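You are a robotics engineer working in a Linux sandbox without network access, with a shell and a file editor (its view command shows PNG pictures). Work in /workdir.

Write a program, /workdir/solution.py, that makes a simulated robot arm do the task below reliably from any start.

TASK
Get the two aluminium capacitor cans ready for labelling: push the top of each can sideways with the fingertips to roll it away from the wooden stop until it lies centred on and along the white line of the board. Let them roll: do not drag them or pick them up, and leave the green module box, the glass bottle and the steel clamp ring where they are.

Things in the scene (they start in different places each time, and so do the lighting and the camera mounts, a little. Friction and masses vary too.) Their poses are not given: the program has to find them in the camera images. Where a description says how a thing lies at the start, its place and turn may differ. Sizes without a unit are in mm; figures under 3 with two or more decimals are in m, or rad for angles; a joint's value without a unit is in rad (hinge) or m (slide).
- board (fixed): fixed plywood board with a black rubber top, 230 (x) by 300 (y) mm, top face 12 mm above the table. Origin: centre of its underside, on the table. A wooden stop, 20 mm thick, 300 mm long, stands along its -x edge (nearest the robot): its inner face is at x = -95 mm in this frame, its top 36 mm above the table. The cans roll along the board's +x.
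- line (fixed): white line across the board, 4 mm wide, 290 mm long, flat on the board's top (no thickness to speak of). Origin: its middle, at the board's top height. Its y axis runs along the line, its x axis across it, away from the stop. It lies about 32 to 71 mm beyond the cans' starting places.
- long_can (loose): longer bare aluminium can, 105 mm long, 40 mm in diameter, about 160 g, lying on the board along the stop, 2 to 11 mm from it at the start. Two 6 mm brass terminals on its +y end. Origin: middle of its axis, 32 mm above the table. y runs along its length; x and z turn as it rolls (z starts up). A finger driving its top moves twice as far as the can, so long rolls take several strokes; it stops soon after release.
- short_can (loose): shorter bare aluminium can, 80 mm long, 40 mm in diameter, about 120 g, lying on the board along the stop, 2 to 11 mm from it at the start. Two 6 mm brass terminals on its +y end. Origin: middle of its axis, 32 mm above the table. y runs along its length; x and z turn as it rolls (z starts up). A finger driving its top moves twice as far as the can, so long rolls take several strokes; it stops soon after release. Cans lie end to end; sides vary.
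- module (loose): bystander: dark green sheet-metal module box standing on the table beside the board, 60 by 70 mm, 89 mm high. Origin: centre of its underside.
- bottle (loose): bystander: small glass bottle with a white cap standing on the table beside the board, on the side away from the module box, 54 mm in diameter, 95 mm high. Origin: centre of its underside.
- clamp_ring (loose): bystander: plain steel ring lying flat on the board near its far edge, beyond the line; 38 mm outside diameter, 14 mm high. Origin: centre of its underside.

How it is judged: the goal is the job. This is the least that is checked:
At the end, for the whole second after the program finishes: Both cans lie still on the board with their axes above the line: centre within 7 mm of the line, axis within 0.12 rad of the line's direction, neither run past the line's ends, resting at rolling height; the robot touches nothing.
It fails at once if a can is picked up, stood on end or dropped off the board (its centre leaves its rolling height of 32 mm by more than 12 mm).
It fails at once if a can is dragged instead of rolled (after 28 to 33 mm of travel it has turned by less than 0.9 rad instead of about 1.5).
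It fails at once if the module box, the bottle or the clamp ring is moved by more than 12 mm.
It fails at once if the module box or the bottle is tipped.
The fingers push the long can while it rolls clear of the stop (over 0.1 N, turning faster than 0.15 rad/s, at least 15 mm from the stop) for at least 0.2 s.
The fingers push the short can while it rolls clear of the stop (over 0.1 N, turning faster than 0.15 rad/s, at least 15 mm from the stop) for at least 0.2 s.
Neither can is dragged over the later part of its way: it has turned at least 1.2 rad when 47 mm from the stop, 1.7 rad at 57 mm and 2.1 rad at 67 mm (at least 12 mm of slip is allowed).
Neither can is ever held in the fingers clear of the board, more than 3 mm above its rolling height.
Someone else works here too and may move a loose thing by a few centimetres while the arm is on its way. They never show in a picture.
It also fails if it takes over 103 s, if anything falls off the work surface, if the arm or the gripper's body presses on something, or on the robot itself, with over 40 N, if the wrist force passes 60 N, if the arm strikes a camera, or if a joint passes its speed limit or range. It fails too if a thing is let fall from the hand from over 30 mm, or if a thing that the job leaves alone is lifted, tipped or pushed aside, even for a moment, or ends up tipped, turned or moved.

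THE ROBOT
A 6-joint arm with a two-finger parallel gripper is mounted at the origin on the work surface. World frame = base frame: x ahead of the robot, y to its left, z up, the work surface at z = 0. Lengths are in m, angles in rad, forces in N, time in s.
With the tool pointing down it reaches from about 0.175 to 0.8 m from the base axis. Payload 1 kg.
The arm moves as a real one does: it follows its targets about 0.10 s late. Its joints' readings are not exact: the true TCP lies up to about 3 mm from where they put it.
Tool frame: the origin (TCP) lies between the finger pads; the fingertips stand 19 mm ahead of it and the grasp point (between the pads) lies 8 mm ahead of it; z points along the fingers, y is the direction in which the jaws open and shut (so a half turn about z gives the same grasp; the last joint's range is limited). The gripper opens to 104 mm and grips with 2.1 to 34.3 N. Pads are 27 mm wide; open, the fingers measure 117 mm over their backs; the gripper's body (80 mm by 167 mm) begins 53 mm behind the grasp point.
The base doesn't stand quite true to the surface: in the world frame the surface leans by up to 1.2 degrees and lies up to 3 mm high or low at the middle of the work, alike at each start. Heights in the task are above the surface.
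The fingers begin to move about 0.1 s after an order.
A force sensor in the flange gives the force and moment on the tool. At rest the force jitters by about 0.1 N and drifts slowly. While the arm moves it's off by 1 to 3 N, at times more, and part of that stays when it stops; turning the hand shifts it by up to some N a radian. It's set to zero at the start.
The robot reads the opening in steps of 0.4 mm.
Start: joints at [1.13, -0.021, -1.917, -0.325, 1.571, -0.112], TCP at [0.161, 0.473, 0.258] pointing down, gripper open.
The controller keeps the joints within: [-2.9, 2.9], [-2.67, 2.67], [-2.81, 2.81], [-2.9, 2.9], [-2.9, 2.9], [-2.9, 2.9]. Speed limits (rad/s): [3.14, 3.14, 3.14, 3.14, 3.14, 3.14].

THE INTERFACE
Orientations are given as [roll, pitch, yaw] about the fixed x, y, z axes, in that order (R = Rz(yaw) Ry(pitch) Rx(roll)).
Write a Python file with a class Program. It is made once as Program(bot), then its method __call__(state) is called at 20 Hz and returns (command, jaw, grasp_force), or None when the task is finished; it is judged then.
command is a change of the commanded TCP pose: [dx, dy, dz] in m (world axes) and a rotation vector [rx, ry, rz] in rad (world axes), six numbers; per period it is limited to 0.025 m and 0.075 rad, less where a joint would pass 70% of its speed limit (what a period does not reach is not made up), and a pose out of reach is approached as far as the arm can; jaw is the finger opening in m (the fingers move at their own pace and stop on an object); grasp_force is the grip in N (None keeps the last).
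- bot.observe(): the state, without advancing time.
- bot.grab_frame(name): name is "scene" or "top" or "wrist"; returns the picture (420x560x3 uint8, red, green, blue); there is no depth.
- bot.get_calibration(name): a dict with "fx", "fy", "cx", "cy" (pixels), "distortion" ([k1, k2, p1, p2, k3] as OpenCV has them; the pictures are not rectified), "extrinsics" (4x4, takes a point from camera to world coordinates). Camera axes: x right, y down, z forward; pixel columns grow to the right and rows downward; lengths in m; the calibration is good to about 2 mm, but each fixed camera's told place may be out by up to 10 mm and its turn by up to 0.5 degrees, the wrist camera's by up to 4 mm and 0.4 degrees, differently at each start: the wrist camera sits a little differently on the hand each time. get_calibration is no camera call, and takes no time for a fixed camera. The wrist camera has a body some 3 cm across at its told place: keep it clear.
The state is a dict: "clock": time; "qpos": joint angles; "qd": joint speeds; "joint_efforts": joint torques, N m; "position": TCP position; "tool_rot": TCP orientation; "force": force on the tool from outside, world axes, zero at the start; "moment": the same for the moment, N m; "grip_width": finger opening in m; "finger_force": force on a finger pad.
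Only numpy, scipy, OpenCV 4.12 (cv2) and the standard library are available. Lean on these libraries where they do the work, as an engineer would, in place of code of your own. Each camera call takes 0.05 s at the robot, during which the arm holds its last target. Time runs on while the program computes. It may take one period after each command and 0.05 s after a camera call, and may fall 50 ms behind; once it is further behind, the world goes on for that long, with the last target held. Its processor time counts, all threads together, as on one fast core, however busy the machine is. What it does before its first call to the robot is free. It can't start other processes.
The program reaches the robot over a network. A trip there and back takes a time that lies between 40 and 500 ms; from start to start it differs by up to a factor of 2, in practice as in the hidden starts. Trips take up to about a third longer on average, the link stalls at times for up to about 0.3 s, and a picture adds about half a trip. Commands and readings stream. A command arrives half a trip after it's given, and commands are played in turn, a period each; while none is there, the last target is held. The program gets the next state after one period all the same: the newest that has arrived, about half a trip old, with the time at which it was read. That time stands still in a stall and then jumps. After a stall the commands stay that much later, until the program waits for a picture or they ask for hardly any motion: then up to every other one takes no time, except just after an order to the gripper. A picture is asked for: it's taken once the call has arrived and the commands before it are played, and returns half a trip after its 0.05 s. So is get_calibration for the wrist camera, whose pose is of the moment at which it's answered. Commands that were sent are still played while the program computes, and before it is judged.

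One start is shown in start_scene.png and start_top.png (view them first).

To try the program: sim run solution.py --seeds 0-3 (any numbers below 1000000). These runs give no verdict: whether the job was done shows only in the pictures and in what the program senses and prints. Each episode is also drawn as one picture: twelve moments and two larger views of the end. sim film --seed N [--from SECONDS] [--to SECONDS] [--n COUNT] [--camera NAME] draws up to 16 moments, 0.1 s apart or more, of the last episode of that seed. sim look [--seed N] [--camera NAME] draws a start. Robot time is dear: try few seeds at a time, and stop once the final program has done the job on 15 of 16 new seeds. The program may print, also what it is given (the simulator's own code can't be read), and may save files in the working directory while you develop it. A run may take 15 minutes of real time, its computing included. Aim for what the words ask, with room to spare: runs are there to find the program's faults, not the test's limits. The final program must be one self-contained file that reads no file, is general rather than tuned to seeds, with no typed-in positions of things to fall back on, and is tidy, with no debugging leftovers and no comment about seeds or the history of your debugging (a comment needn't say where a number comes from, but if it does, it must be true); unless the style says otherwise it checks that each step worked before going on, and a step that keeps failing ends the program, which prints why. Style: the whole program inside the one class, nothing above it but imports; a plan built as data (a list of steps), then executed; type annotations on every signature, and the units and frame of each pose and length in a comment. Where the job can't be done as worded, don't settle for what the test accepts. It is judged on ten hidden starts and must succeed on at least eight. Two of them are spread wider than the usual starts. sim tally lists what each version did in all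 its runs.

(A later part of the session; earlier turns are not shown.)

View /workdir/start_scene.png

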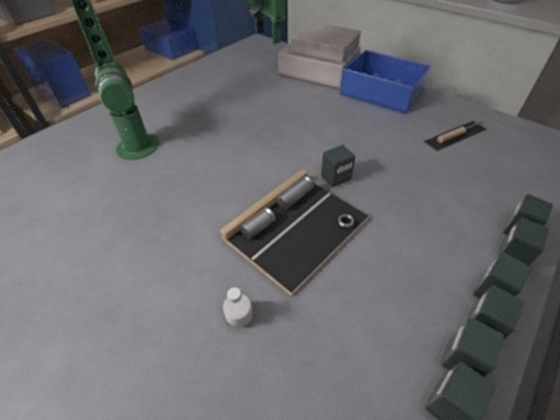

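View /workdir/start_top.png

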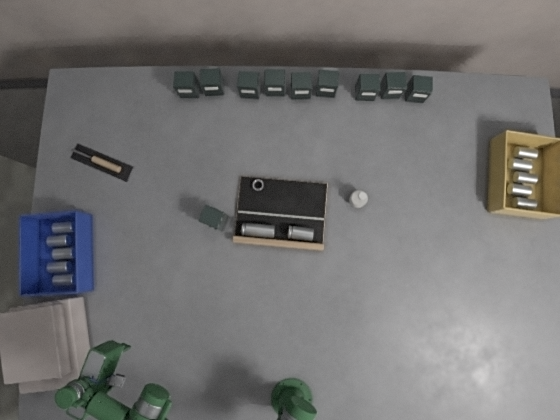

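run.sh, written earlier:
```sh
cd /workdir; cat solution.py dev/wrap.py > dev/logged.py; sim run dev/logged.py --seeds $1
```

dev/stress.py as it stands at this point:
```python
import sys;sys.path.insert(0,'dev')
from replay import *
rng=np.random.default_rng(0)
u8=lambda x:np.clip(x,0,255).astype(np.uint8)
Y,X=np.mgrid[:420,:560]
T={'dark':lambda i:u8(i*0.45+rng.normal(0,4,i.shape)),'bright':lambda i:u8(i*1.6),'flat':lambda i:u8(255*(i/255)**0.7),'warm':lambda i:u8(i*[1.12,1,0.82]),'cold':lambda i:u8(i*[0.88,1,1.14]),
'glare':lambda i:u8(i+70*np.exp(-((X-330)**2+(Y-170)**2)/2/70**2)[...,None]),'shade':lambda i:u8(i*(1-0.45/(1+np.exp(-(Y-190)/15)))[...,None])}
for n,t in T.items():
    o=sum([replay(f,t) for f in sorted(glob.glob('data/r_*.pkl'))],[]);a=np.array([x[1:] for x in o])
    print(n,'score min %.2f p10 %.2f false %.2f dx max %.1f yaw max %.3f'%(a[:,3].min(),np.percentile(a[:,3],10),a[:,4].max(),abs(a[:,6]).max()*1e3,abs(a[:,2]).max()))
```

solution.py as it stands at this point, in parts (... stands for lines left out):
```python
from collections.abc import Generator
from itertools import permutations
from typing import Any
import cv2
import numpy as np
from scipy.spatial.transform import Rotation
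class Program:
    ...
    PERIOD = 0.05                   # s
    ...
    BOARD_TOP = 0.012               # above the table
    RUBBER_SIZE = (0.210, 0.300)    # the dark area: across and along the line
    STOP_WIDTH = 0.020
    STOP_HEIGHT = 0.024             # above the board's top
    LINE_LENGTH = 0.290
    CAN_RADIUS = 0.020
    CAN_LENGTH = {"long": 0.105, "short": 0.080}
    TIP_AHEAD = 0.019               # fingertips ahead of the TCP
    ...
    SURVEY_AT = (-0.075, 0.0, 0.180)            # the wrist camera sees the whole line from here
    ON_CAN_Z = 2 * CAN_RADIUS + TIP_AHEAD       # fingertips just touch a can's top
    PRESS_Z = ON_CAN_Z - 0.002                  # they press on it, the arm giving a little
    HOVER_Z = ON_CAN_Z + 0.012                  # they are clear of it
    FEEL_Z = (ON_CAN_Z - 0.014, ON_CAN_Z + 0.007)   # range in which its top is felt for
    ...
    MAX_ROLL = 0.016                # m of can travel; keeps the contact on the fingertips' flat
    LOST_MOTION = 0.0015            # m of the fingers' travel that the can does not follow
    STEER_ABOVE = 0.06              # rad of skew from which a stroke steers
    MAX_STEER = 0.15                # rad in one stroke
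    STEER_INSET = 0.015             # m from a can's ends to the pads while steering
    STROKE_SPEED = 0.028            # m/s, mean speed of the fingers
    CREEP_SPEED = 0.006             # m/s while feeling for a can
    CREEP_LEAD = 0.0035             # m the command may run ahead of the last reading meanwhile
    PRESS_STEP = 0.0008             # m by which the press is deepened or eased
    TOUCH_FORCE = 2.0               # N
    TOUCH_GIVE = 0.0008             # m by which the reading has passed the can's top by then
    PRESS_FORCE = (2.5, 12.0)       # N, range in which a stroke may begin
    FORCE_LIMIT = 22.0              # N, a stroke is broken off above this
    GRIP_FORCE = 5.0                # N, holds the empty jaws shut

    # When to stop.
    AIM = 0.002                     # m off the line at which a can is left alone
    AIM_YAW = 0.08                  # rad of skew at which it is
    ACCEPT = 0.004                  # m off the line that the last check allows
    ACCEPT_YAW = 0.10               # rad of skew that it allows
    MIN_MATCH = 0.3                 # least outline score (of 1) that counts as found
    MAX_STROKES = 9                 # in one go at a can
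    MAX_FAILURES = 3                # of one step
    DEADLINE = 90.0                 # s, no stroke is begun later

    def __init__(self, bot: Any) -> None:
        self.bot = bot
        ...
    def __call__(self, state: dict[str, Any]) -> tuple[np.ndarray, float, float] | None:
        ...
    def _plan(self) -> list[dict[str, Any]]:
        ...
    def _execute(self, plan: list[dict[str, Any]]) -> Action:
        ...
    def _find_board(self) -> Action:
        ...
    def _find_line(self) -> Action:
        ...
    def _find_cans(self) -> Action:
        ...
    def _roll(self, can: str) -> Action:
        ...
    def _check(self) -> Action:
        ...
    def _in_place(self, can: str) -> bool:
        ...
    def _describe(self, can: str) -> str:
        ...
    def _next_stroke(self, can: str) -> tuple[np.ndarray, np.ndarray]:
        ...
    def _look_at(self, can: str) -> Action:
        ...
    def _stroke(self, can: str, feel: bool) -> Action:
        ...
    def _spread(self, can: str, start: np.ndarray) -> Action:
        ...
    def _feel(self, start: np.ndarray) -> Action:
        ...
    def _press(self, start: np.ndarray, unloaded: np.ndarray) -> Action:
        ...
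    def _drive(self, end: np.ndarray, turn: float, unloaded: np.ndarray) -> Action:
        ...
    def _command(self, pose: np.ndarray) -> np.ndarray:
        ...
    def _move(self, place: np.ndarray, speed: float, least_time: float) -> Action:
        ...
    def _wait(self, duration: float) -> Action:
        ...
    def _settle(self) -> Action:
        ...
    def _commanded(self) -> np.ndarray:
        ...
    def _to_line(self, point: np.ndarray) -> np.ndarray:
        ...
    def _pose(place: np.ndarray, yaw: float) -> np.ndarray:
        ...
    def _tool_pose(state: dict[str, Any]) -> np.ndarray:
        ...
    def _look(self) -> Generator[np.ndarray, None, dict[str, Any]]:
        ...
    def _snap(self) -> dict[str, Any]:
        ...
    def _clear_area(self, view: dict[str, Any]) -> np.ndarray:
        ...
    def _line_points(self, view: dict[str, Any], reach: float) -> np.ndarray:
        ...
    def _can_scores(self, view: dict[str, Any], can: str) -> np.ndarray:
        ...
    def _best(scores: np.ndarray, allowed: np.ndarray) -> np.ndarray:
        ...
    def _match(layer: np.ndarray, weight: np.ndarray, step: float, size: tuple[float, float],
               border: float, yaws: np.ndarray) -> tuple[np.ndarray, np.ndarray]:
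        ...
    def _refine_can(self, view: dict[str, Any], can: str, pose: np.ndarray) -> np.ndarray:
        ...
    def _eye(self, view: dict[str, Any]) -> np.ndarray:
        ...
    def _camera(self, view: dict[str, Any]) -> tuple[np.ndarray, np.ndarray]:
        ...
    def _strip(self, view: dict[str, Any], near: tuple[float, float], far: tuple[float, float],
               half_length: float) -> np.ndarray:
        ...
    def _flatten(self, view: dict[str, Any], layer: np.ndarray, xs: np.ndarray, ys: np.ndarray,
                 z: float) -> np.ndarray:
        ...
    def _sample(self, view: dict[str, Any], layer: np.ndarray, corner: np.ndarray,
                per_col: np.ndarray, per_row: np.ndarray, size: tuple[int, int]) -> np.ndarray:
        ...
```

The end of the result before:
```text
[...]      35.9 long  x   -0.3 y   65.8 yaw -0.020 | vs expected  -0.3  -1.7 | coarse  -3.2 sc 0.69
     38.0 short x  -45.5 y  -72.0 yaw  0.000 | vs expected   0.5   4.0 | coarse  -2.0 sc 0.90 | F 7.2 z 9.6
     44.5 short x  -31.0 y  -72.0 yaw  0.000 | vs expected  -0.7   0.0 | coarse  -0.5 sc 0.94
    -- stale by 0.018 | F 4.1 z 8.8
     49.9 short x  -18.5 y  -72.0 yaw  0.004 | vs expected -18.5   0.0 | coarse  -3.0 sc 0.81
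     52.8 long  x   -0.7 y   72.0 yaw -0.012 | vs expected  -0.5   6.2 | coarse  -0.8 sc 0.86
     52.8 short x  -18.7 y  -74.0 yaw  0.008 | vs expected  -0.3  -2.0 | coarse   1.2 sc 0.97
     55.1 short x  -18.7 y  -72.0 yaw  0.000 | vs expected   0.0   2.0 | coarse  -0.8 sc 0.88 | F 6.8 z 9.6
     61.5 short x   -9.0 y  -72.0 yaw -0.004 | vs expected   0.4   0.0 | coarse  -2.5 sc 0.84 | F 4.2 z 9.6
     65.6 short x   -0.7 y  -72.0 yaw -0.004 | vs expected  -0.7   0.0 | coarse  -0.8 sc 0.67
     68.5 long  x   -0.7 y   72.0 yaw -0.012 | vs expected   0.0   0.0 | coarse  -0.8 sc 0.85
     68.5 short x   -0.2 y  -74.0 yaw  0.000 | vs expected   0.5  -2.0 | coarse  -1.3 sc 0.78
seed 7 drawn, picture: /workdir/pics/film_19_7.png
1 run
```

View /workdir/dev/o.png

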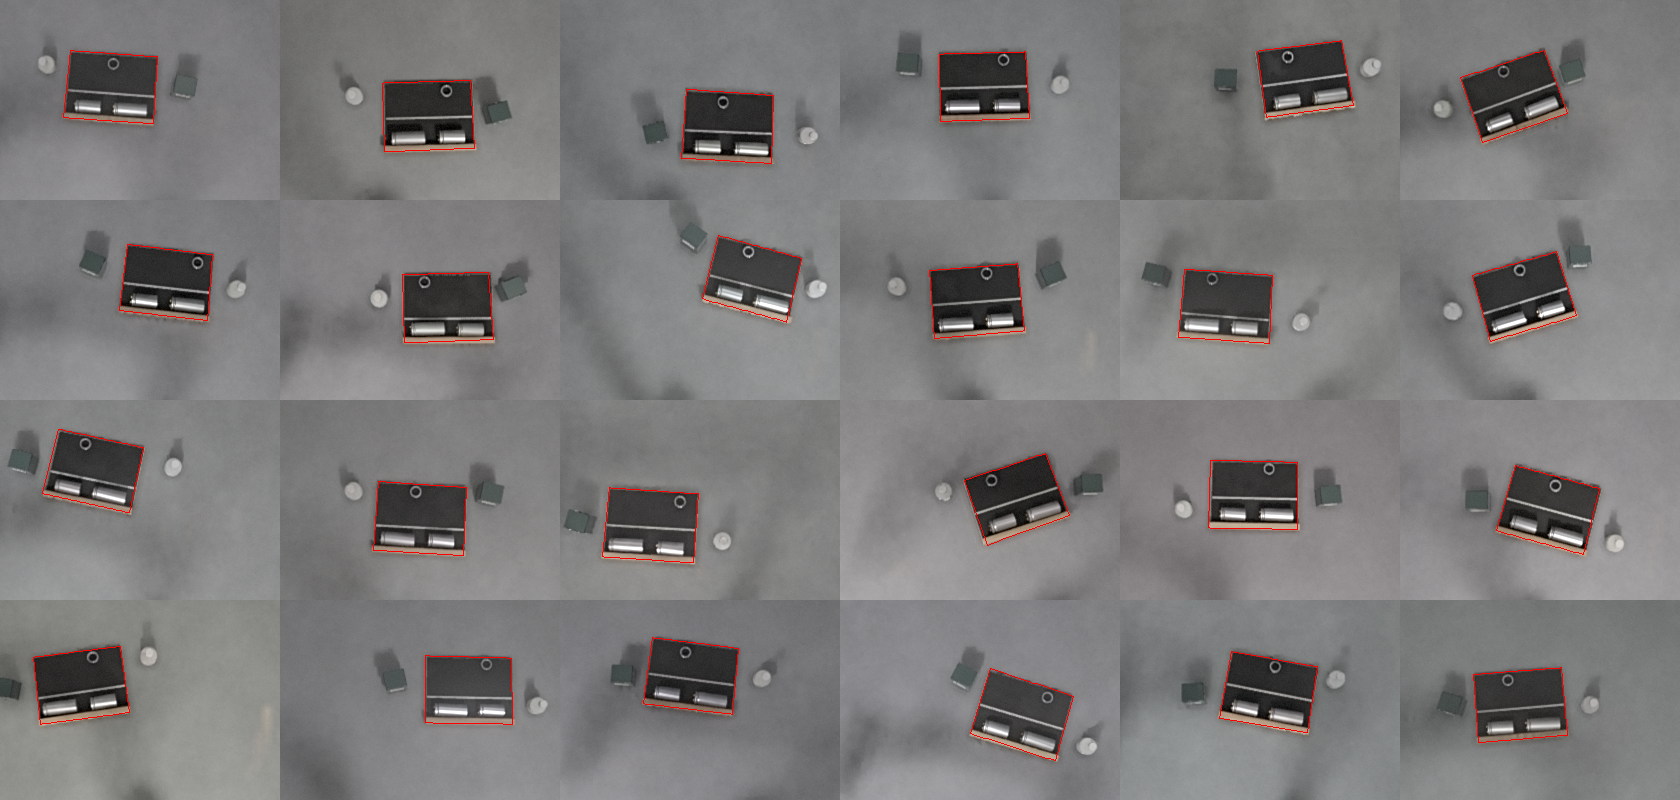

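```bash
cd /workdir; python3 - <<'E'
s=open('solution.py').read()
def rep(a,b):
    global s
    assert s.count(a)==1,a
    s=s.replace(a,b)
rep("MIN_MATCH = 0.3                 # least outline score (of 1) that counts as found","MIN_MATCH = 0.25                # least contrast (log of brightness) of a thing that is found")
rep("# rad of skew at which it is\n","# rad of skew up to which it is left alone\n")
rep("# m off the line at which a can is left alone","# m off the line up to which a can is left alone")
open('solution.py','w').write(s)
E
cat solution.py; awk 'length>104' solution.py; sh dev/run.sh 519
```

```text
from collections.abc import Generator
from itertools import permutations
from typing import Any

import cv2
import numpy as np
from scipy.spatial.transform import Rotation


class Program:
    """Rolls two cans on to the white line with short strokes of the fingertips.

    The top camera finds the board, the wrist camera the line and the cans. In a stroke the flat
    of the fingertips is pressed on a can's top and moved twice as far as the can is to roll.
    The can is measured afresh before every stroke. One that lies askew is steered as it rolls:
    the fingertips are spread to its ends and the hand turns during the stroke.

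    Units are m, rad, N and s throughout. Frames:
      world: the robot's base frame.
      line:  origin at the line's middle on the board's top, x away from the stop, y along the
             line, z up. Until the line is found, the board's centre stands in for its middle.
             Every wrist picture corrects the frame's x, and every touch of a can its z.
    A can's pose is [x, y, yaw] of the middle of its axis in the line frame; yaw 0 is along the line.
    """

    # Something that takes robot time: it yields one command a period and returns None if it
    # worked, else the reason why not.
    Action = Generator[np.ndarray, None, str | None]

    PERIOD = 0.05                   # s

    # Sizes of the things and of the hand, m.
    BOARD_TOP = 0.012               # above the table
    RUBBER_SIZE = (0.210, 0.300)    # the dark area: across and along the line
    STOP_WIDTH = 0.020
    STOP_HEIGHT = 0.024             # above the board's top
    LINE_LENGTH = 0.290
    CAN_RADIUS = 0.020
    CAN_LENGTH = {"long": 0.105, "short": 0.080}
    TIP_AHEAD = 0.019               # fingertips ahead of the TCP

    # TCP places, m, line frame.
    SURVEY_AT = (-0.075, 0.0, 0.180)            # the wrist camera sees the whole line from here
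    ON_CAN_Z = 2 * CAN_RADIUS + TIP_AHEAD       # fingertips just touch a can's top
    PRESS_Z = ON_CAN_Z - 0.002                  # they press on it, the arm giving a little
    HOVER_Z = ON_CAN_Z + 0.012                  # they are clear of it
    FEEL_Z = (ON_CAN_Z - 0.014, ON_CAN_Z + 0.007)   # range in which its top is felt for

    # Strokes.
    MAX_ROLL = 0.016                # m of can travel; keeps the contact on the fingertips' flat
    LOST_MOTION = 0.0015            # m of the fingers' travel that the can does not follow
    STEER_ABOVE = 0.06              # rad of skew from which a stroke steers
    MAX_STEER = 0.15                # rad in one stroke
    STEER_INSET = 0.015             # m from a can's ends to the pads while steering
    STROKE_SPEED = 0.028            # m/s, mean speed of the fingers
    CREEP_SPEED = 0.006             # m/s while feeling for a can
    CREEP_LEAD = 0.0035             # m the command may run ahead of the last reading meanwhile
    PRESS_STEP = 0.0008             # m by which the press is deepened or eased
    TOUCH_FORCE = 2.0               # N
    TOUCH_GIVE = 0.0008             # m by which the reading has passed the can's top by then
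    PRESS_FORCE = (2.5, 12.0)       # N, range in which a stroke may begin
    FORCE_LIMIT = 22.0              # N, a stroke is broken off above this
    GRIP_FORCE = 5.0                # N, holds the empty jaws shut

    # When to stop.
    AIM = 0.002                     # m off the line up to which a can is left alone
    AIM_YAW = 0.08                  # rad of skew up to which it is left alone
    ACCEPT = 0.004                  # m off the line that the last check allows
    ACCEPT_YAW = 0.10               # rad of skew that it allows
    MIN_MATCH = 0.25                # least contrast (log of brightness) of a thing that is found
    MAX_STROKES = 9                 # in one go at a can
    MAX_FAILURES = 3                # of one step
    DEADLINE = 90.0                 # s, no stroke is begun later

    def __init__(self, bot: Any) -> None:
        self.bot = bot
        self.state: dict[str, Any] = {}
        self.target = np.eye(4)                     # commanded TCP pose, world frame
        self.frame = np.eye(4)                      # pose of the line frame in the world frame
        self.wrist: dict[str, Any] = {}             # the wrist camera's calibration
        self.mount = np.eye(4)                      # its pose in the tool frame
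        self.stop_x = 0.0                           # m, a place on the stop's top, line frame
        self.cans: dict[str, np.ndarray] = {}       # latest pose of each can
        self.jaw = 0.0                              # m, commanded opening
        self.hand_yaw = 0.0                         # rad, line frame; 0 has the jaws along the line
        self.commands = self._execute(self._plan())

    def __call__(self, state: dict[str, Any]) -> tuple[np.ndarray, float, float] | None:
        self.state = state
        command = next(self.commands, None)
        return None if command is None else (command, self.jaw, self.GRIP_FORCE)

    # ---------------------------------------------------------------- plan

    def _plan(self) -> list[dict[str, Any]]:
        """The job as a list of steps; a step that fails sends the run back to its 'redo' step."""
        rolls = [{"name": f"roll {can} can", "do": self._roll, "args": (can,), "redo": "find cans"}
                 for can in self.CAN_LENGTH]
        return [
            {"name": "find board", "do": self._find_board, "args": (), "redo": "find board"},
            {"name": "find line", "do": self._find_line, "args": (), "redo": "find line"},
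            {"name": "find cans", "do": self._find_cans, "args": (), "redo": "find cans"},
            *rolls,
            {"name": "check", "do": self._check, "args": (), "redo": rolls[0]["name"]},
        ]

    def _execute(self, plan: list[dict[str, Any]]) -> Action:
        """Runs the steps in turn. Each one ends with the fingers clear, whether it worked or not."""
        self.target = self._tool_pose(self.state)
        names = [step["name"] for step in plan]
        failures = dict.fromkeys(names, 0)
        index = 0
        while index < len(plan):
            step = plan[index]
            problem = yield from step["do"](*step["args"])
            if problem is None:
                index += 1
                continue
            failures[step["name"]] += 1
            if failures[step["name"]] >= self.MAX_FAILURES or self.state["clock"] > self.DEADLINE:
                print(f"Giving up at '{step['name']}': {problem}")
                yield from self._wait(0.5)
                return problem
            print(f"'{step['name']}' failed, trying again: {problem}")
            index = names.index(step["redo"])
        print("Done: " + "; ".join(self._describe(can) for can in self.cans))
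        return None

    # ---------------------------------------------------------------- steps

    def _find_board(self) -> Action:
        """Finds the dark rubber in the top picture and puts the line frame at the board's centre."""
        yield from self._wait(self.PERIOD)
        self.frame = np.eye(4)
        view = dict(self.bot.get_calibration("top"))
        value = self.bot.grab_frame("top").max(axis=2).astype(np.float32)
        xs, ys = np.arange(0.1, 1.0, 0.005), np.arange(-0.6, 0.6, 0.005)    # m, world: the reach
        flat = self._flatten(view, value, xs, ys, self.BOARD_TOP)
        dark = np.clip(np.log(np.median(flat) / (flat + 1)), 0, 0.8)
        score, yaw = self._match(dark, np.float32(flat > 0), 0.005, self.RUBBER_SIZE, 0.025,
                                 np.arange(-1.2, 1.21, 0.05))
        row, col = np.unravel_index(score.argmax(), score.shape)
        if score[row, col] < self.MIN_MATCH:
            return "no board in the top picture"
        rubber = self._pose(np.array([xs[col], ys[row], self.BOARD_TOP]), yaw[row, col])
        self.frame = rubber @ self._pose(np.array([-self.STOP_WIDTH / 2, 0, 0]), 0.0)
        return None

    def _find_line(self) -> Action:
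        """Takes the hand over the board, puts the line frame on the line and finds the stop."""
        yield from self._move(np.array(self.SURVEY_AT), 0.22, 0.5)
        yield from self._settle()
        self.wrist = dict(self.bot.get_calibration("wrist"))
        self.target = self._tool_pose(self.bot.observe())
        self.mount = np.linalg.inv(self.target) @ self.wrist["extrinsics"]
        view = self._snap()

        points = self._line_points(view, 0.09)
        if len(points) < 100:
            return "no white line in the wrist picture"
        slopes = np.arange(-0.25, 0.25, 0.005)
        bins = np.arange(-0.09, 0.09, 0.002)        # m, x at which the line crosses y = 0
        votes = np.array([np.histogram(points[:, 0] - s * points[:, 1], bins)[0] for s in slopes])
        i, j = np.unravel_index(votes.argmax(), votes.shape)
        self.frame = self.frame @ self._pose(np.array([bins[j] + 0.001, 0, 0]), -np.arctan(slopes[i]))

        points = self._line_points(view, 0.004)
        run = max(np.split(points, np.nonzero(np.diff(points[:, 1]) > 0.003)[0] + 1), key=len)
        if len(run) < 100:
            return "the white line is too broken to measure"
        slope, offset = np.polyfit(run[:, 1], run[:, 0], 1)
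        whole = abs(np.ptp(run[:, 1]) - self.LINE_LENGTH) < 0.015
        middle = (run[0, 1] + run[-1, 1]) / 2 if whole else 0.0     # m, y in the line frame
        self.frame = self.frame @ self._pose(np.array([offset + slope * middle, middle, 0.0]),
                                             -np.arctan(slope))

        xs, ys = np.arange(-0.18, -0.03, 0.001), np.arange(-0.14, 0.14, 0.002)     # m, line frame
        wood = self._flatten(view, view["wood"], xs, ys, self.STOP_HEIGHT).mean(axis=0) > 0.5
        if not wood.any():
            return "no wooden stop beside the line"
        self.stop_x = float(np.median(xs[wood]))
        return None

    def _find_cans(self) -> Action:
        """Measures both cans from above the board."""
        yield from self._move(np.array(self.SURVEY_AT), 0.12, self.PERIOD)
        view = yield from self._look()
        maps = {can: self._can_scores(view, can) for can in self.CAN_LENGTH}
        apart = sum(self.CAN_LENGTH.values()) / 2 - 0.010       # m, least distance along the line
        choices = []
        for first, second in permutations(maps):
            one = self._best(maps[first], np.ones(len(maps[first]), bool))
            other = self._best(maps[second], abs(maps[second][:, 2] - one[2]) > apart)
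            choices.append((one[0] + other[0], {first: one, second: other}))
        found = choices[int(np.argmax([total for total, _ in choices]))][1]
        for can, match in found.items():
            if match[0] < self.MIN_MATCH:
                return f"the {can} can is not to be seen on the board"
            self.cans[can] = self._refine_can(view, can, match[1:])
        return None

    def _roll(self, can: str) -> Action:
        """Strokes and looks in turn until the can lies on the line."""
        if self._in_place(can):
            return None
        problem = yield from self._look_at(can)
        strokes = 0
        while problem is None and not self._in_place(can):
            if strokes == self.MAX_STROKES:
                return f"after {strokes} strokes the {self._describe(can)}"
            if self.state["clock"] > self.DEADLINE:
                return "out of time"
            problem = yield from self._stroke(can, feel=strokes == 0)
            strokes += 1
        return problem

    def _check(self) -> Action:
        """Looks from above whether both cans lie on and along the line."""
        problem = yield from self._find_cans()
        if problem:
            return problem
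        for can, (x, y, yaw) in self.cans.items():
            if abs(x) > self.ACCEPT or abs(yaw) > self.ACCEPT_YAW:
                return self._describe(can)
            if abs(y) + self.CAN_LENGTH[can] / 2 > self.LINE_LENGTH / 2 + self.ACCEPT:
                return f"the {can} can juts out past the line's end"
        return None

    def _in_place(self, can: str) -> bool:
        """Whether the can needs no further stroke."""
        x, _, yaw = self.cans[can]
        return abs(x) < self.AIM and abs(yaw) < self.AIM_YAW

    def _describe(self, can: str) -> str:
        """Says in words how the can lies."""
        x, _, yaw = self.cans[can]
        return f"{can} can lies {x * 1000:+.1f} mm from the line, turned by {yaw:+.3f} rad"

    # ---------------------------------------------------------------- strokes

    def _next_stroke(self, can: str) -> tuple[np.ndarray, np.ndarray]:
        """Where the TCP starts ([x, y]) and by how much the can's pose is to change ([x, y, yaw]):
        m and rad, line frame.

        The contact travels back along the fingertips as far as the can rolls, so they start
        half that distance behind the can's top.
        """
        x, y, yaw = self.cans[can]
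        turn = np.clip(-yaw, -self.MAX_STEER, self.MAX_STEER) if abs(yaw) > self.STEER_ABOVE else 0.0
        heading = yaw + turn / 2
        distance = -x / np.cos(heading)
        strokes = max(1, np.ceil((abs(distance) - self.AIM / 2) / self.MAX_ROLL))
        roll = distance / strokes * np.array([np.cos(heading), np.sin(heading)])
        return np.array([x, y]) - roll / 2, np.append(roll, turn)

    def _look_at(self, can: str) -> Action:
        """Measures the can from just above the place where its next stroke would start."""
        start, _ = self._next_stroke(can)
        yield from self._move(np.append(start, self.HOVER_Z), 0.12, 0.5)
        view = yield from self._look()
        scores = self._can_scores(view, can)
        match = self._best(scores, abs(scores[:, 2] - self.cans[can][1]) < 0.045)
        if match[0] < self.MIN_MATCH:
            return "it is no longer under the hand"
        self.cans[can] = self._refine_can(view, can, match[1:])
        return None

    def _stroke(self, can: str, feel: bool) -> Action:
        """Presses on the can's top (feeling for it first, if asked), drives it sideways, lifts
        off and looks whether it went along."""
        before = self.cans[can]
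        start, change = self._next_stroke(can)
        end = start + 2 * change[:2] + [np.sign(change[0]) * self.LOST_MOTION, 0.0]   # m, line frame
        problem = (yield from self._spread(can, start)) if change[2] else None
        unloaded = self.state["force"].copy()       # N, world frame
        if feel:
            problem = problem or (yield from self._feel(start))
        problem = problem or (yield from self._press(start, unloaded))
        problem = problem or (yield from self._drive(end, change[2], unloaded))
        yield from self._move(np.append(self._commanded()[:2], self.HOVER_Z), 0.025, 0.55)
        self.jaw, self.hand_yaw = 0.0, 0.0
        if problem:
            return problem
        self.cans[can] = before + change
        problem = yield from self._look_at(can)
< truncated lines 286-375 >
...fresh readings show that the arm has got there and stopped."""
        yield from self._wait(0.3)
        calm = 0
        for _ in range(round(2.0 / self.PERIOD)):
            before = self.state
            yield np.zeros(6)
            elapsed = self.state["clock"] - before["clock"]
            if elapsed > 0:
                speed = np.linalg.norm(self.state["position"] - before["position"]) / elapsed
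                near = np.linalg.norm(self.state["position"] - self.target[:3, 3]) < 0.005
                calm = calm + 1 if near and speed < 0.003 else 0
            if calm >= 2:
                return

    def _commanded(self) -> np.ndarray:
        """The commanded TCP place, m, line frame."""
        return self._to_line(self.target[:3, 3])

    def _to_line(self, point: np.ndarray) -> np.ndarray:
        """A point (m) taken from the world frame to the line frame."""
        return self.frame[:3, :3].T @ (point - self.frame[:3, 3])

    @staticmethod
    def _pose(place: np.ndarray, yaw: float) -> np.ndarray:
        """The 4x4 pose at place (m) turned by yaw (rad) about z, in the frame these are given in."""
        pose = np.eye(4)
        pose[:3, :3] = Rotation.from_euler("z", yaw).as_matrix()
        pose[:3, 3] = place
        return pose

    @staticmethod
    def _tool_pose(state: dict[str, Any]) -> np.ndarray:
        """The TCP pose that a state reports: 4x4, world frame."""
        pose = np.eye(4)
        pose[:3, :3] = Rotation.from_euler("xyz", state["tool_rot"]).as_matrix()
        pose[:3, 3] = state["position"]
        return pose

    # ---------------------------------------------------------------- pictures

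    def _look(self) -> Generator[np.ndarray, None, dict[str, Any]]:
        """A wrist view taken at rest, ready for the search for cans. The line frame is shifted on
        to the line as this picture shows it, so a can's distance from it is free of camera error."""
        for _ in range(3):
            yield from self._wait(0.3)
            view = self._snap()
            if abs(self.state["qd"]).max() < 0.02:
                break
        points = self._line_points(view, 0.008)
        if len(points) > 30:
            self.frame = self.frame @ self._pose(np.array([np.median(points[:, 0]), 0, 0]), 0.0)
        view["clear"] = self._clear_area(view)
        return view

    def _snap(self) -> dict[str, Any]:
        """A wrist view: the calibration at this moment, and layers the size of the picture."""
        colour = self.bot.grab_frame("wrist").astype(np.float32) + 1
        self.state = self.bot.observe()
        view = dict(self.wrist, extrinsics=self._tool_pose(self.state) @ self.mount)
        view["grey"] = colour.mean(axis=2)
        xs, ys = np.arange(-0.04, 0.07, 0.004), np.arange(-0.13, 0.13, 0.004)      # m, line frame
        board = self._flatten(view, colour, xs, ys, 0.0).reshape(-1, 3)
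        board = board[board.min(axis=1) > 0]
        rubber = np.percentile(board, 35, axis=0) if len(board) else np.ones(3)
        view["rubber"] = float(rubber.mean())
        red, green, blue = cv2.split(cv2.blur(colour, (3, 3)) * (rubber.mean() / rubber))
        view["hand"] = ((green > 1.25 * red + 3) & (green > 1.15 * blue + 3)).astype(np.float32)
        view["wood"] = (red > 1.22 * blue + 5).astype(np.float32)
        return view

    def _clear_area(self, view: dict[str, Any]) -> np.ndarray:
        """A layer that is 1 where only rubber or a can may show: not the line, stop, table or hand."""
        clear = np.zeros(view["grey"].shape, np.float32)
        far = self.stop_x + self.RUBBER_SIZE[0]     # m, line frame
        cv2.fillPoly(clear, [self._strip(view, (self.stop_x, self.STOP_HEIGHT), (far, 0.0), 0.148)], 1)
        cv2.fillPoly(clear, [self._strip(view, (-0.003, 0.0), (0.003, 0.0), 0.150)], 0)
        clear *= 1 - cv2.dilate(view["hand"], np.ones((9, 9), np.uint8))
        clear *= 1 - cv2.dilate(view["wood"], np.ones((3, 3), np.uint8))
        return clear

    def _line_points(self, view: dict[str, Any], reach: float) -> np.ndarray:
        """Middles of a thin bright band on dark ground within reach (m) of x = 0: rows of
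        [x, y] in m, line frame, in order of y."""
        step, flank = 0.0005, 8     # m, and steps from the band's middle to the ground beside it
        xs = np.arange(-reach - flank * step, reach + flank * step, step)
        ys = np.arange(-0.19, 0.19, step)
        grey = cv2.blur(self._flatten(view, view["grey"], xs, ys, 0.0), (3, 1))
        left, right = grey[:, :-2 * flank], grey[:, 2 * flank:]
        ground = np.maximum(left, right)
        usable = (np.minimum(left, right) > 0) & (ground < 2.5 * view["rubber"])
        contrast = grey[:, flank:-flank] / (ground + 1) * usable
        rows = np.nonzero(contrast.max(axis=1) > 1.5)[0]
        first = contrast[rows].argmax(axis=1)
        cols = first[:, None] + np.arange(2 * flank + 1)
        band = grey[rows[:, None], cols]
        weight = np.maximum(band - (band.max(axis=1) + ground[rows, first])[:, None] / 2, 0)
        return np.column_stack([(weight * xs[cols]).sum(axis=1) / weight.sum(axis=1), ys[rows]])

    def _can_scores(self, view: dict[str, Any], can: str) -> np.ndarray:
        """Rows of [score, x, y, yaw] (m and rad, line frame): how well the can's outline fits."""
        step = 0.002                # m
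        xs, ys = np.arange(self.stop_x, 0.10, step), np.arange(-0.16, 0.16, step)
        bright = np.log(np.clip(view["grey"] / view["rubber"], 0.5, 2.2))
        bright, clear = (self._flatten(view, layer, xs, ys, self.CAN_RADIUS)
                         for layer in (bright, view["clear"]))
        nearer = 1 + 0.8 * self.CAN_RADIUS / self._eye(view)[2]     # the can's top looks longer
        size = (2 * self.CAN_RADIUS, self.CAN_LENGTH[can] * nearer)
        score, yaw = self._match(bright, clear, step, size, 0.010, np.arange(-0.48, 0.49, 0.06))
        return np.stack([score, *np.meshgrid(xs, ys), yaw], axis=-1).reshape(-1, 4)

    @staticmethod
    def _best(scores: np.ndarray, allowed: np.ndarray) -> np.ndarray:
        """The allowed row of scores that scores highest."""
        return scores[np.where(allowed, scores[:, 0], -np.inf).argmax()]

    @staticmethod
    def _match(layer: np.ndarray, weight: np.ndarray, step: float, size: tuple[float, float],
               border: float, yaws: np.ndarray) -> tuple[np.ndarray, np.ndarray]:
        """For each cell of layer (step m wide), the best score and yaw (rad) of a rectangle of
        size (m). The score is the layer's mean inside less its mean in a border (m) around it,
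        over the cells that have weight, and shrinks if few of them have."""
        half = int((np.hypot(*size) / 2 + border) / step) + 1
        x, y = np.meshgrid(*[np.arange(-half, half + 1) * step] * 2)
        both = cv2.merge([layer * weight, weight])
        scores = []
        for yaw in yaws:
            beyond = np.maximum(abs(x * np.cos(yaw) + y * np.sin(yaw)) - size[0] / 2,
                                abs(y * np.cos(yaw) - x * np.sin(yaw)) - size[1] / 2) - step / 2
            (inner, inner_seen), (outer, outer_seen) = (
                cv2.split(cv2.filter2D(both, -1, np.float32(part / part.sum()),
                                       borderType=cv2.BORDER_CONSTANT))
                for part in (beyond < 0, (beyond >= 0) & (beyond < border)))
            contrast = inner / (inner_seen + 1e-3) - outer / (outer_seen + 1e-3)
            scores.append(contrast * np.clip(inner_seen / 0.7, 0, 1) * np.clip(outer_seen / 0.3, 0, 1))
        return np.max(scores, axis=0), yaws[np.argmax(scores, axis=0)]

    def _refine_can(self, view: dict[str, Any], can: str, pose: np.ndarray) -> np.ndarray:
        """Improves a can's rough pose by laying its two long edges on the picture's edges."""
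        axes = self._pose(np.append(pose[:2], self.CAN_RADIUS), pose[2])
        across, axis, up, centre = axes[:3].T       # line frame; centre in m
        eye = self._eye(view) - centre
        bearing = np.arctan2(eye @ across, eye @ up)
        graze = np.arccos(self.CAN_RADIUS / np.hypot(eye @ across, eye @ up))

        step, half = 0.00025, 64                    # m, and steps to either side of an edge
        length = self.CAN_LENGTH[can]
        along = np.arange(0.006 - length / 2, length / 2 - 0.015, 0.001)   # m, short of the groove
        shifts, turns = np.meshgrid(np.arange(-0.009, 0.0091, step), np.arange(-0.12, 0.121, 0.004))
        offsets = shifts[..., None] - turns[..., None] * along             # m, across the can
        edges = []
        for angle in (bearing - graze, bearing + graze):
            outward = np.sin(angle) * across + np.cos(angle) * up
            corner = centre + along[0] * axis + (self.CAN_RADIUS - half * step) * outward
            strip = (corner, step * outward, 0.001 * axis, (2 * half + 1, len(along)))
            grey = np.log(self._sample(view, view["grey"], *strip) + 10)
            clear = self._sample(view, view["clear"], *strip)
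            fall = np.clip(grey[:, :-4] - grey[:, 4:], -0.1, 0.4) * clear[:, :-4] * clear[:, 4:]
            fall = cv2.blur(fall, (3, 1))
            cols = np.round(half - 2 + np.sin(angle) * offsets / step).astype(int)
            edges.append(fall[np.arange(len(along)), np.clip(cols, 0, fall.shape[1] - 1)].mean(axis=-1))
        near, far = (cv2.blur(edge, (3, 3)) for edge in edges)
        # The can may look a few steps thinner or thicker than it is; the true width is preferred.
        score = np.max([np.roll(near, -k, axis=1) + np.roll(far, k, axis=1) - 0.005 * abs(k)
                        for k in range(-4, 7)], axis=0)
        best = np.unravel_index(score.argmax(), score.shape)
        if score[best] < 0.08:                      # both edges hidden: the rough pose stands
            return pose
        return pose + np.append(shifts[best] * across[:2], turns[best])

    def _eye(self, view: dict[str, Any]) -> np.ndarray:
        """The camera's place, m, line frame."""
        return self._to_line(view["extrinsics"][:3, 3])

    def _camera(self, view: dict[str, Any]) -> tuple[np.ndarray, np.ndarray]:
        """A view's camera matrix (pixels) and the 4x4 that takes line-frame points (m) into it."""
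        matrix = np.array([[view["fx"], 0, view["cx"]], [0, view["fy"], view["cy"]], [0, 0, 1]])
        return matrix, np.linalg.inv(view["extrinsics"]) @ self.frame

    def _strip(self, view: dict[str, Any], near: tuple[float, float], far: tuple[float, float],
               half_length: float) -> np.ndarray:
        """Pixel outline of a strip along the line; near and far are (x, z) of its long sides.
        All in m, line frame."""
        ys = np.linspace(-half_length, half_length, 30)
        points = np.array([(near[0], y, near[1]) for y in ys] + [(far[0], -y, far[1]) for y in ys])
        matrix, into = self._camera(view)
        pixels, _ = cv2.projectPoints(points, cv2.Rodrigues(into[:3, :3])[0], into[:3, 3], matrix,
                                      np.asarray(view["distortion"]))
        return np.round(pixels).astype(np.int32)

    def _flatten(self, view: dict[str, Any], layer: np.ndarray, xs: np.ndarray, ys: np.ndarray,
                 z: float) -> np.ndarray:
        """Layer as seen on a level grid with columns xs and rows ys at height z (m, line frame)."""
        return self._sample(view, layer, np.array([xs[0], ys[0], z]), np.array([xs[1] - xs[0], 0, 0]),
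                            np.array([0, ys[1] - ys[0], 0]), (len(xs), len(ys)))

    def _sample(self, view: dict[str, Any], layer: np.ndarray, corner: np.ndarray,
                per_col: np.ndarray, per_row: np.ndarray, size: tuple[int, int]) -> np.ndarray:
        """Layer as seen on a flat grid of size (columns, rows), given by its first point and its
        two steps (m, line frame); 0 outside the picture."""
        matrix, into = self._camera(view)
        grid = into[:3] @ np.vstack([np.column_stack([per_col, per_row, corner]), [0, 0, 1]])
        maps = cv2.initUndistortRectifyMap(matrix, np.asarray(view["distortion"]), np.linalg.inv(grid),
                                           np.eye(3), size, cv2.CV_32FC1)
        return cv2.remap(layer, *maps, cv2.INTER_LINEAR)
        for command in self._move(np.append(end, self.PRESS_Z), self.STROKE_SPEED, 1.2 if turn else 0.6):
seed 519: ran (72.03 s, 2.14 s of it while the program computed)
  peaks (forces smoothed over 0.04 s; joint_speed as a share of its limit): {'wrist_N': 7.99, 'joint_speed': 0.29}
  printed:
    'roll short can' failed, trying again: a stroke took it -4 mm instead of 10
    'roll short can' failed, trying again: the fingertips press on it with 1.9 N
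    Done: long can lies -0.7 mm from the line, turned by -0.016 rad; short can lies -2.0 mm from the line, turned by -0.008 rad
    key 73 frame [ 0.5878 -0.1745  0.0078] yaw -0.02 stop -0.076
      6.3 long  x  -45.0 y   72.0 yaw -0.024 | vs expected   nan   nan | coarse  -1.5 sc 1.04
      6.3 short x  -44.0 y  -70.0 yaw -0.008 | vs expected   nan   nan | coarse  -0.5 sc 0.88
      8.4 long  x  -45.0 y   65.9 yaw -0.024 | vs expected  -0.0  -6.1 | coarse  -1.5 sc 0.80 | F 6.1 z 11.6
     15.3 long  x  -30.5 y   66.0 yaw -0.024 | vs expected  -0.5   0.5 | coarse  -0.0 sc 0.98 | F 2.9 z 11.6
     20.1 long  x  -19.5 y   66.0 yaw -0.008 | vs expected  -4.2   0.4 | coarse  -1.0 sc 0.90 | F 3.9 z 11.6
     24.3 long  x   -5.8 y   65.4 yaw -0.024 | vs expected   4.0  -0.5 | coarse  -4.7 sc 0.73 | F 2.9 z 11.6
     28.4 long  x   -0.0 y   63.9 yaw -0.032 | vs expected  -0.0  -1.4 | coarse  -2.5 sc 0.60
     30.6 short x  -44.2 y  -68.0 yaw -0.024 | vs expected  -0.2   2.0 | coarse  -0.3 sc 0.67 | F 5.5 z 13.6
     37.0 short x  -29.0 y  -70.0 yaw -0.012 | vs expected   0.5  -1.6 | coarse  -1.5 sc 0.83 | F 4.0 z 12.8
     42.1 short x  -20.2 y  -70.0 yaw -0.012 | vs expected  -5.7   0.2 | coarse  -0.3 sc 0.69 | F 2.9 z 12.8
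     46.4 short x  -24.5 y  -70.0 yaw -0.012 | vs expected -14.4   0.1 | coarse   6.0 sc 0.56
     48.4 long  x   -0.5 y   72.0 yaw -0.020 | vs expected  -0.5   8.1 | coarse  -0.0 sc 0.73
     48.4 short x   -5.2 y  -72.0 yaw -0.012 | vs expected  19.3  -2.0 | coarse  -1.3 sc 0.75
     50.6 short x  -18.2 y  -36.2 yaw  0.000 | vs expected -13.0  35.8 | coarse   1.7 sc 0.62 | F 7.3 z 11.0
     58.1 short x    3.5 y  -74.0 yaw -0.012 | vs expected  12.6 -37.8 | coarse  -2.0 sc 0.54 | F 5.0 z 11.0
     63.1 short x  -16.8 y  -37.9 yaw  0.000 | vs expected -16.8  36.1 | coarse  -1.7 sc 0.58 | F 1.9 z 7.8
     69.5 long  x   -0.5 y   72.0 yaw -0.020 | vs expected   0.0   0.0 | coarse  -0.0 sc 0.77
     69.5 short x   -2.0 y  -72.0 yaw  0.000 | vs expected  14.8 -34.1 | coarse  -0.5 sc 0.77
     70.3 long  x   -0.7 y   72.0 yaw -0.016 | vs expected  -0.2   0.0 | coarse   0.2 sc 0.76
     70.3 short x   -2.0 y  -72.0 yaw -0.008 | vs expected   0.0   0.0 | coarse  -0.5 sc 0.76
seed 519 drawn, picture: /workdir/pics/film_20_519.png
1 run
```

```bash
cd /workdir; python3 dev/show.py 73
```

View /workdir/dev/o.png

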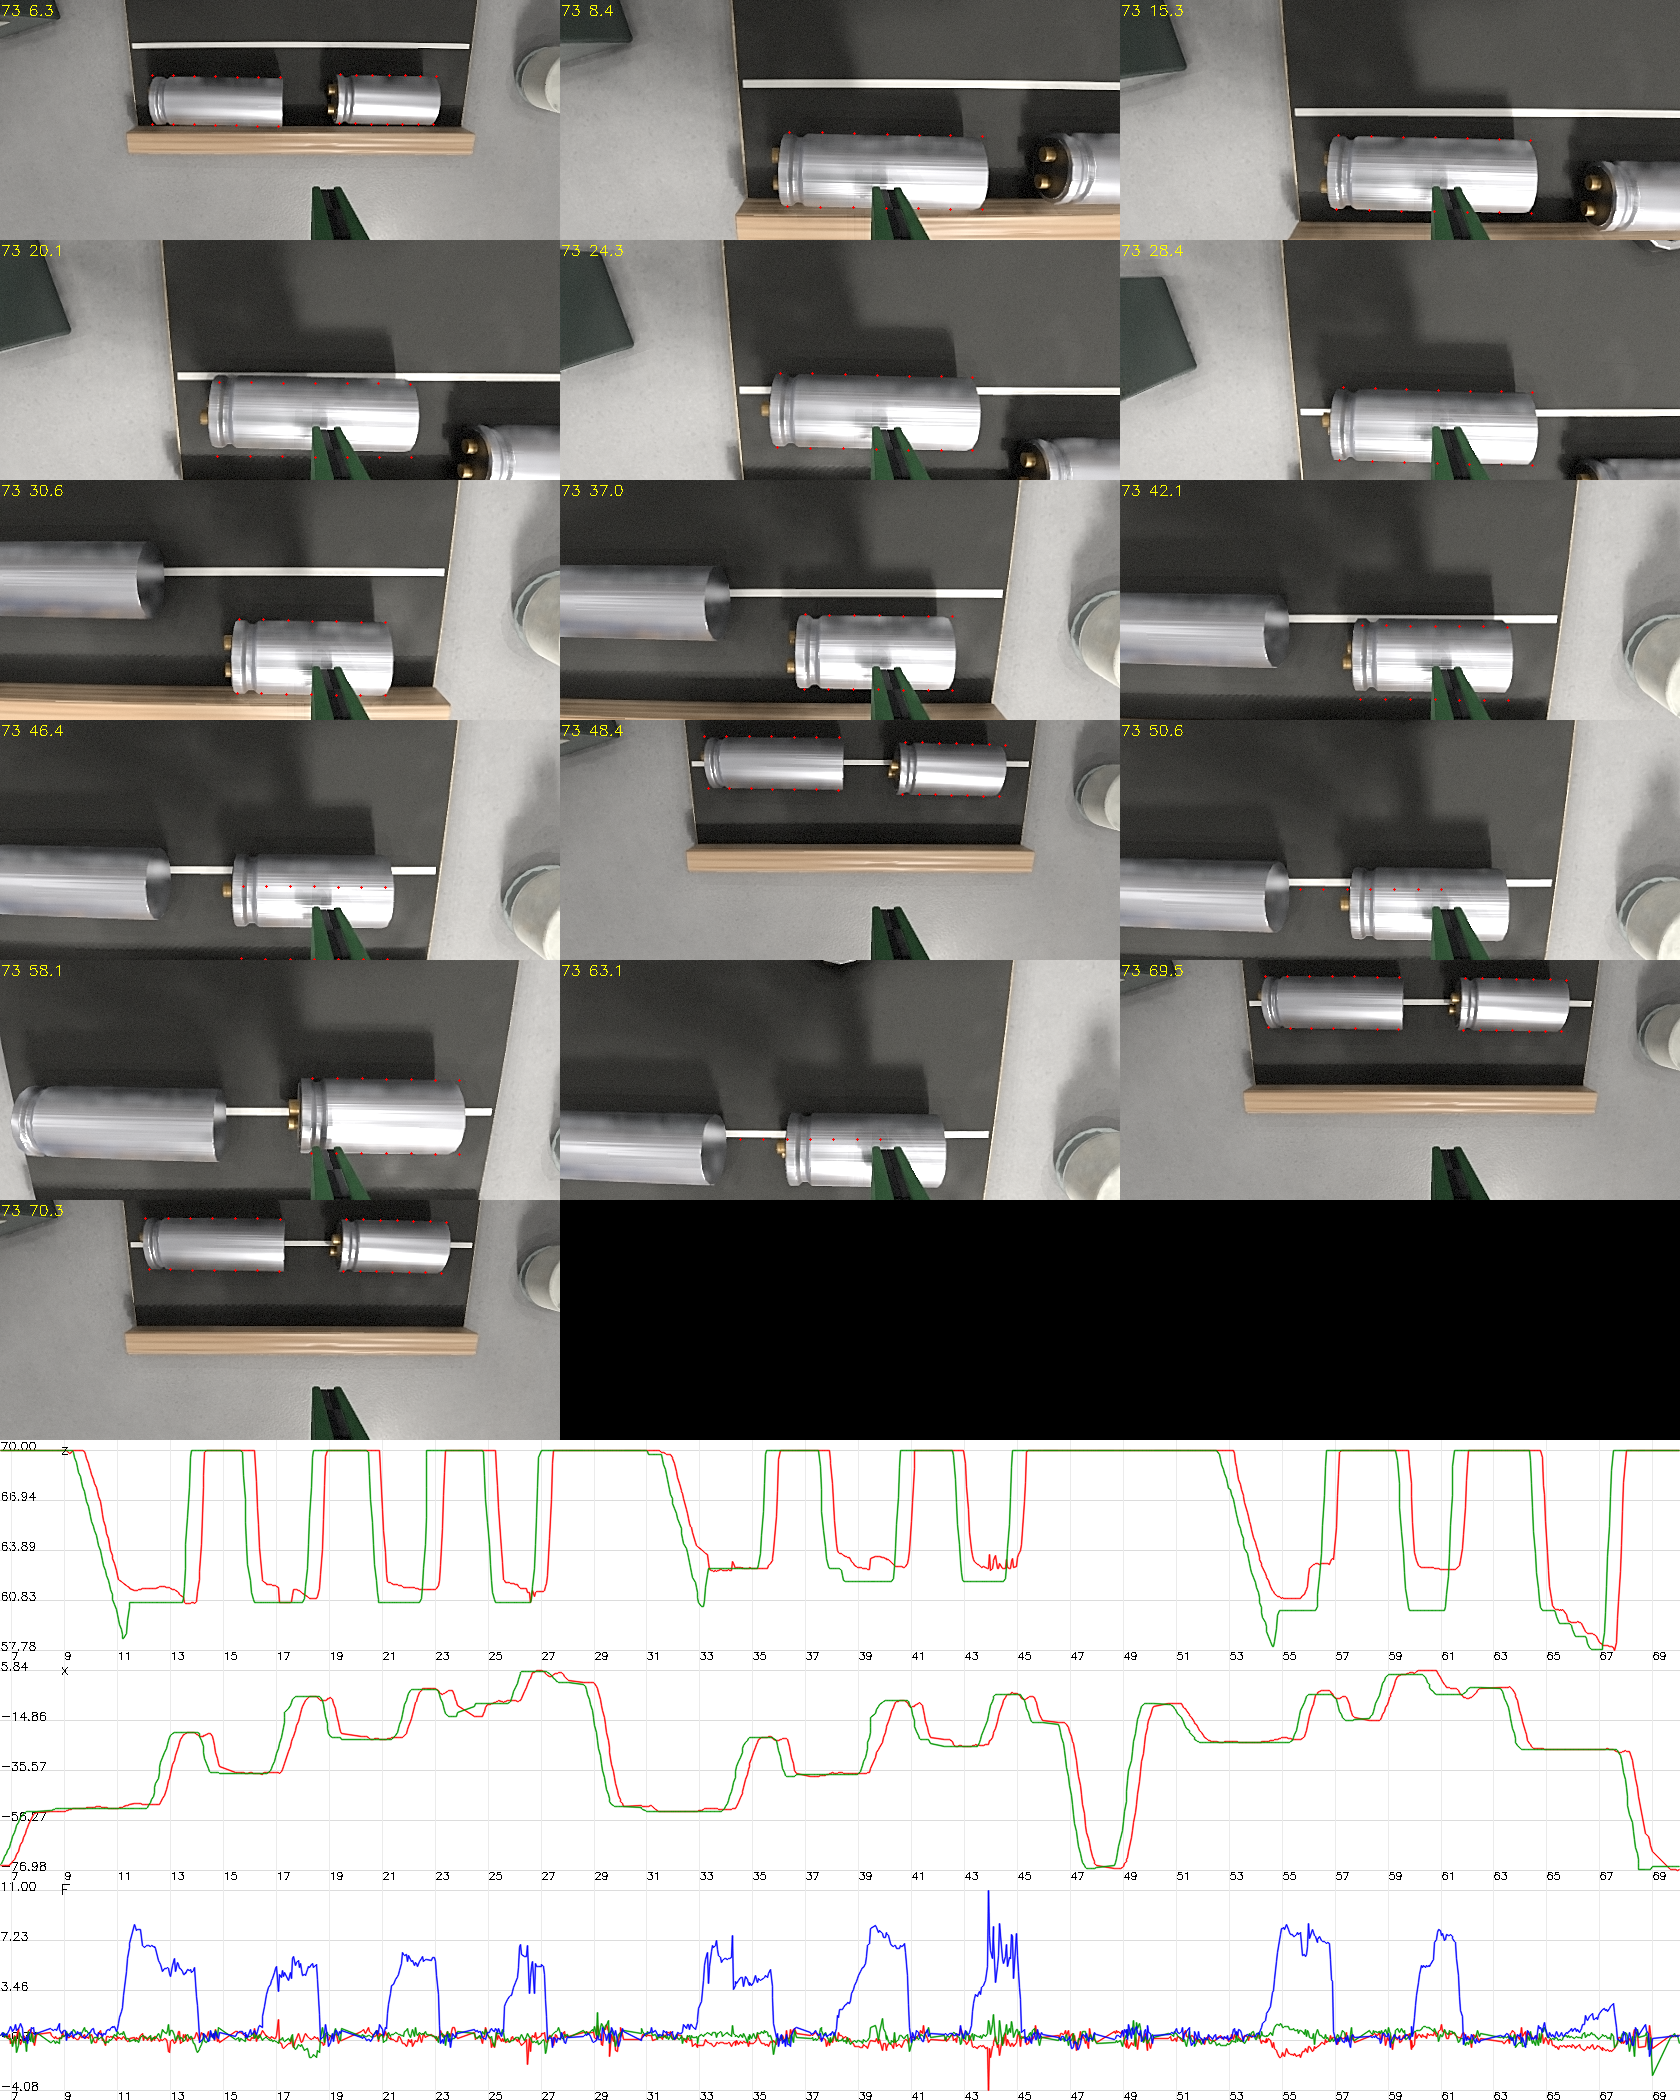

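```bash
cd /workdir; cat > dev/sweep.py <<'E'
import sys;sys.path.insert(0,'.')
import pickle,glob,numpy as np,cv2
from multiprocessing import Pool
cv2.setNumThreads(1)
src=open('solution.py').read()
FIX={(73,20.1):(-15.3,66),(73,42.1):(-14.5,-70),(73,46.4):(-5.2,-70),(73,50.6):(-5.2,-70),(73,63.1):(-2,-72)}
rng=np.random.default_rng(0)
u8=lambda x:np.clip(x,0,255).astype(np.uint8)
Y,X=np.mgrid[:420,:560]
def band(i,r0,r1):
    g=cv2.blur(i.mean(2),(3,3));rub=np.percentile(g[20:200,200:400],50)
    m=cv2.morphologyEx(np.uint8(g<1.2*rub),cv2.MORPH_OPEN,np.ones((5,5)))*((Y>r0)&(Y<r1))
    return u8(i*(1-0.55*cv2.blur(np.float32(m),(1,2)))[...,None])
T={'real':lambda i:i,'bright':lambda i:u8(i*1.6),'flat':lambda i:u8(255*(i/255)**0.7),
'glare':lambda i:u8(i+60*np.exp(-((X-330)**2+(Y-170)**2)/2/70**2)[...,None]),'shade':lambda i:u8(i*(1-0.45/(1+np.exp(-(Y-190)/15)))[...,None]),
'band1':lambda i:band(i,285,420),'band2':lambda i:band(i,0,190),'band3':lambda i:band(i,305,420)}
D=[(int(f[7:12]),pickle.load(open(f,'rb'))) for f in sorted(glob.glob('data/r_*.pkl'))]
def run(a):
    reps,tn=a;s=src
    for x,y in reps:
        assert x in s,x
        s=s.replace(x,y)
    ns={};exec(s,ns);out=[]
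    for key,d in D:
        p=ns['Program'](None);p.mount=d['mount'];p.stop_x=d['stop_x']
        for q in d['pics']:
            if not q['fits']:continue
            p.frame=q.get('frame',d['frame']).copy();p.wrist=q['cal'];im=T[tn](q['im'])
            class B:
                def grab_frame(s,n):return im
                def observe(s):return dict(q['state'],qd=np.zeros(6))
            p.bot=B();g=p._look()
            try:
                while True:next(g)
            except StopIteration as e:view=e.value
            for can,pose,E in q['fits']:
                k=(key,round(q['state']['clock'],1))
                if k in FIX:pose=np.r_[np.array(FIX[k])/1e3,-0.015]
                S=p._can_scores(view,can);al=abs(S[:,2]-pose[1])<0.045;m=p._best(S,al);r=p._refine_can(view,can,m[1:])
                o=p._best(S,al&(abs(S[:,1]-pose[0])>0.012))[0]
                out.append((abs(r[0]-pose[0])*1e3,abs(m[1]-pose[0])*1e3,abs(r[1]-pose[1])*1e3,abs(r[2]-pose[2]),m[0],o/m[0]))
    a=np.array(out)
    return '  %-6s n%d bad %2d dx %5.1f coarse %5.1f dy %4.1f dyaw %.3f score %.2f rival %.2f'%(tn,len(a),(a[:,0]>2.5).sum(),*a[:,:4].max(0),a[:,4].min(),a[:,5].max())
def go(V):
    with Pool(4) as P:
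        for n,reps in V.items():print(n);print('\n'.join(P.map(run,[(reps,t) for t in T])),flush=True)
C='np.log(np.clip(view["grey"] / view["rubber"], 0.5, 2.2))'
F=[('np.log(self._sample(view, view["grey"], *strip) + 10)','self._sample(view, view["grey"], *strip) / view["rubber"]'),('-0.1, 0.4)','-0.2, 1.2)'),('0.005 * abs(k)','0.01 * abs(k)')]
if __name__=='__main__':
    go({'now':[],'lin.8-2.4':[(C,'np.clip(view["grey"] / view["rubber"], 0.8, 2.4)')]+F,'lin1-2':[(C,'np.clip(view["grey"] / view["rubber"], 1.0, 2.0)')]+F,'lin.9-3':[(C,'np.clip(view["grey"] / view["rubber"], 0.9, 3.0)')]+F})
E
time OMP_NUM_THREADS=1 OPENBLAS_NUM_THREADS=1 python3 dev/sweep.py
```

```text
now
  real   n127 bad  4 dx  18.5 coarse  16.5 dy 34.1 dyaw 0.044 score 0.48 rival 1.00
  bright n127 bad  5 dx  14.0 coarse  16.5 dy 34.1 dyaw 0.112 score 0.44 rival 1.00
  flat   n127 bad  1 dx  14.8 coarse  16.5 dy 34.1 dyaw 0.044 score 0.37 rival 1.00
  glare  n127 bad  5 dx  17.2 coarse  16.5 dy 34.1 dyaw 0.040 score 0.33 rival 1.00
  shade  n127 bad  1 dx   5.8 coarse   6.0 dy  6.0 dyaw 0.040 score 0.45 rival 0.98
  band1  n127 bad 18 dx  22.5 coarse  24.0 dy 44.1 dyaw 0.044 score 0.49 rival 1.00
  band2  n127 bad 42 dx  88.9 coarse  84.7 dy 45.5 dyaw 0.615 score 0.27 rival 1.00
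  band3  n127 bad 11 dx  18.5 coarse  16.5 dy 45.5 dyaw 0.164 score 0.49 rival 1.00
lin.8-2.4
  real   n127 bad  1 dx   5.8 coarse   7.7 dy  6.0 dyaw 0.048 score 0.60 rival 0.93
  bright n127 bad  5 dx  14.7 coarse  12.0 dy  6.0 dyaw 0.048 score 0.46 rival 1.00
  flat   n127 bad  1 dx  15.2 coarse  11.5 dy  6.0 dyaw 0.076 score 0.41 rival 0.98
  glare  n127 bad  2 dx  15.2 coarse   9.7 dy  6.0 dyaw 0.040 score 0.60 rival 0.95
  shade  n127 bad  2 dx  16.2 coarse  10.5 dy  6.4 dyaw 0.056 score 0.25 rival 0.98
  band1  n127 bad  2 dx  16.9 coarse   8.0 dy  6.0 dyaw 0.048 score 0.68 rival 0.94
  band2  n127 bad 27 dx  88.9 coarse  84.7 dy 45.0 dyaw 0.615 score 0.43 rival 1.00
  band3  n127 bad  2 dx  16.1 coarse   7.7 dy  6.0 dyaw 0.048 score 0.62 rival 0.94
lin1-2
  real   n127 bad  2 dx  16.2 coarse   8.5 dy  6.0 dyaw 0.048 score 0.49 rival 0.94
  bright n127 bad  4 dx  14.7 coarse  11.7 dy  6.0 dyaw 0.048 score 0.37 rival 0.94
  flat   n127 bad  2 dx  16.5 coarse  11.5 dy  6.0 dyaw 0.076 score 0.33 rival 0.98
  glare  n127 bad  1 dx   3.0 coarse   6.0 dy  6.0 dyaw 0.148 score 0.44 rival 0.91
  shade  n127 bad  7 dx  16.2 coarse  13.8 dy  6.2 dyaw 0.112 score 0.14 rival 1.00
  band1  n127 bad  2 dx  16.9 coarse   8.5 dy  6.0 dyaw 0.048 score 0.51 rival 0.94
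  band2  n127 bad 38 dx  88.9 coarse  84.7 dy 45.5 dyaw 0.615 score 0.30 rival 1.00
  band3  n127 bad  2 dx  16.2 coarse   8.5 dy  6.0 dyaw 0.048 score 0.49 rival 0.94
lin.9-3
  real   n127 bad  3 dx  16.2 coarse  10.0 dy  6.0 dyaw 0.048 score 0.56 rival 0.99
  bright n127 bad  8 dx  14.7 coarse  12.0 dy  6.0 dyaw 0.056 score 0.42 rival 1.00
  flat   n127 bad  3 dx  16.5 coarse  11.7 dy  6.4 dyaw 0.076 score 0.38 rival 1.00
  glare  n127 bad  2 dx  15.2 coarse  10.0 dy  6.0 dyaw 0.040 score 0.58 rival 0.99
  shade  n127 bad  6 dx  18.0 coarse  12.7 dy  8.0 dyaw 0.288 score 0.19 rival 1.00
  band1  n127 bad  3 dx  16.9 coarse  10.0 dy  6.0 dyaw 0.048 score 0.62 rival 0.99
  band2  n127 bad 20 dx  87.0 coarse  78.7 dy 36.0 dyaw 0.264 score 0.65 rival 1.00
  band3  n127 bad  3 dx  16.2 coarse  10.0 dy  6.2 dyaw 0.048 score 0.57 rival 0.99

real	1m53.358s
user	7m1.571s
sys	0m9.170s
```

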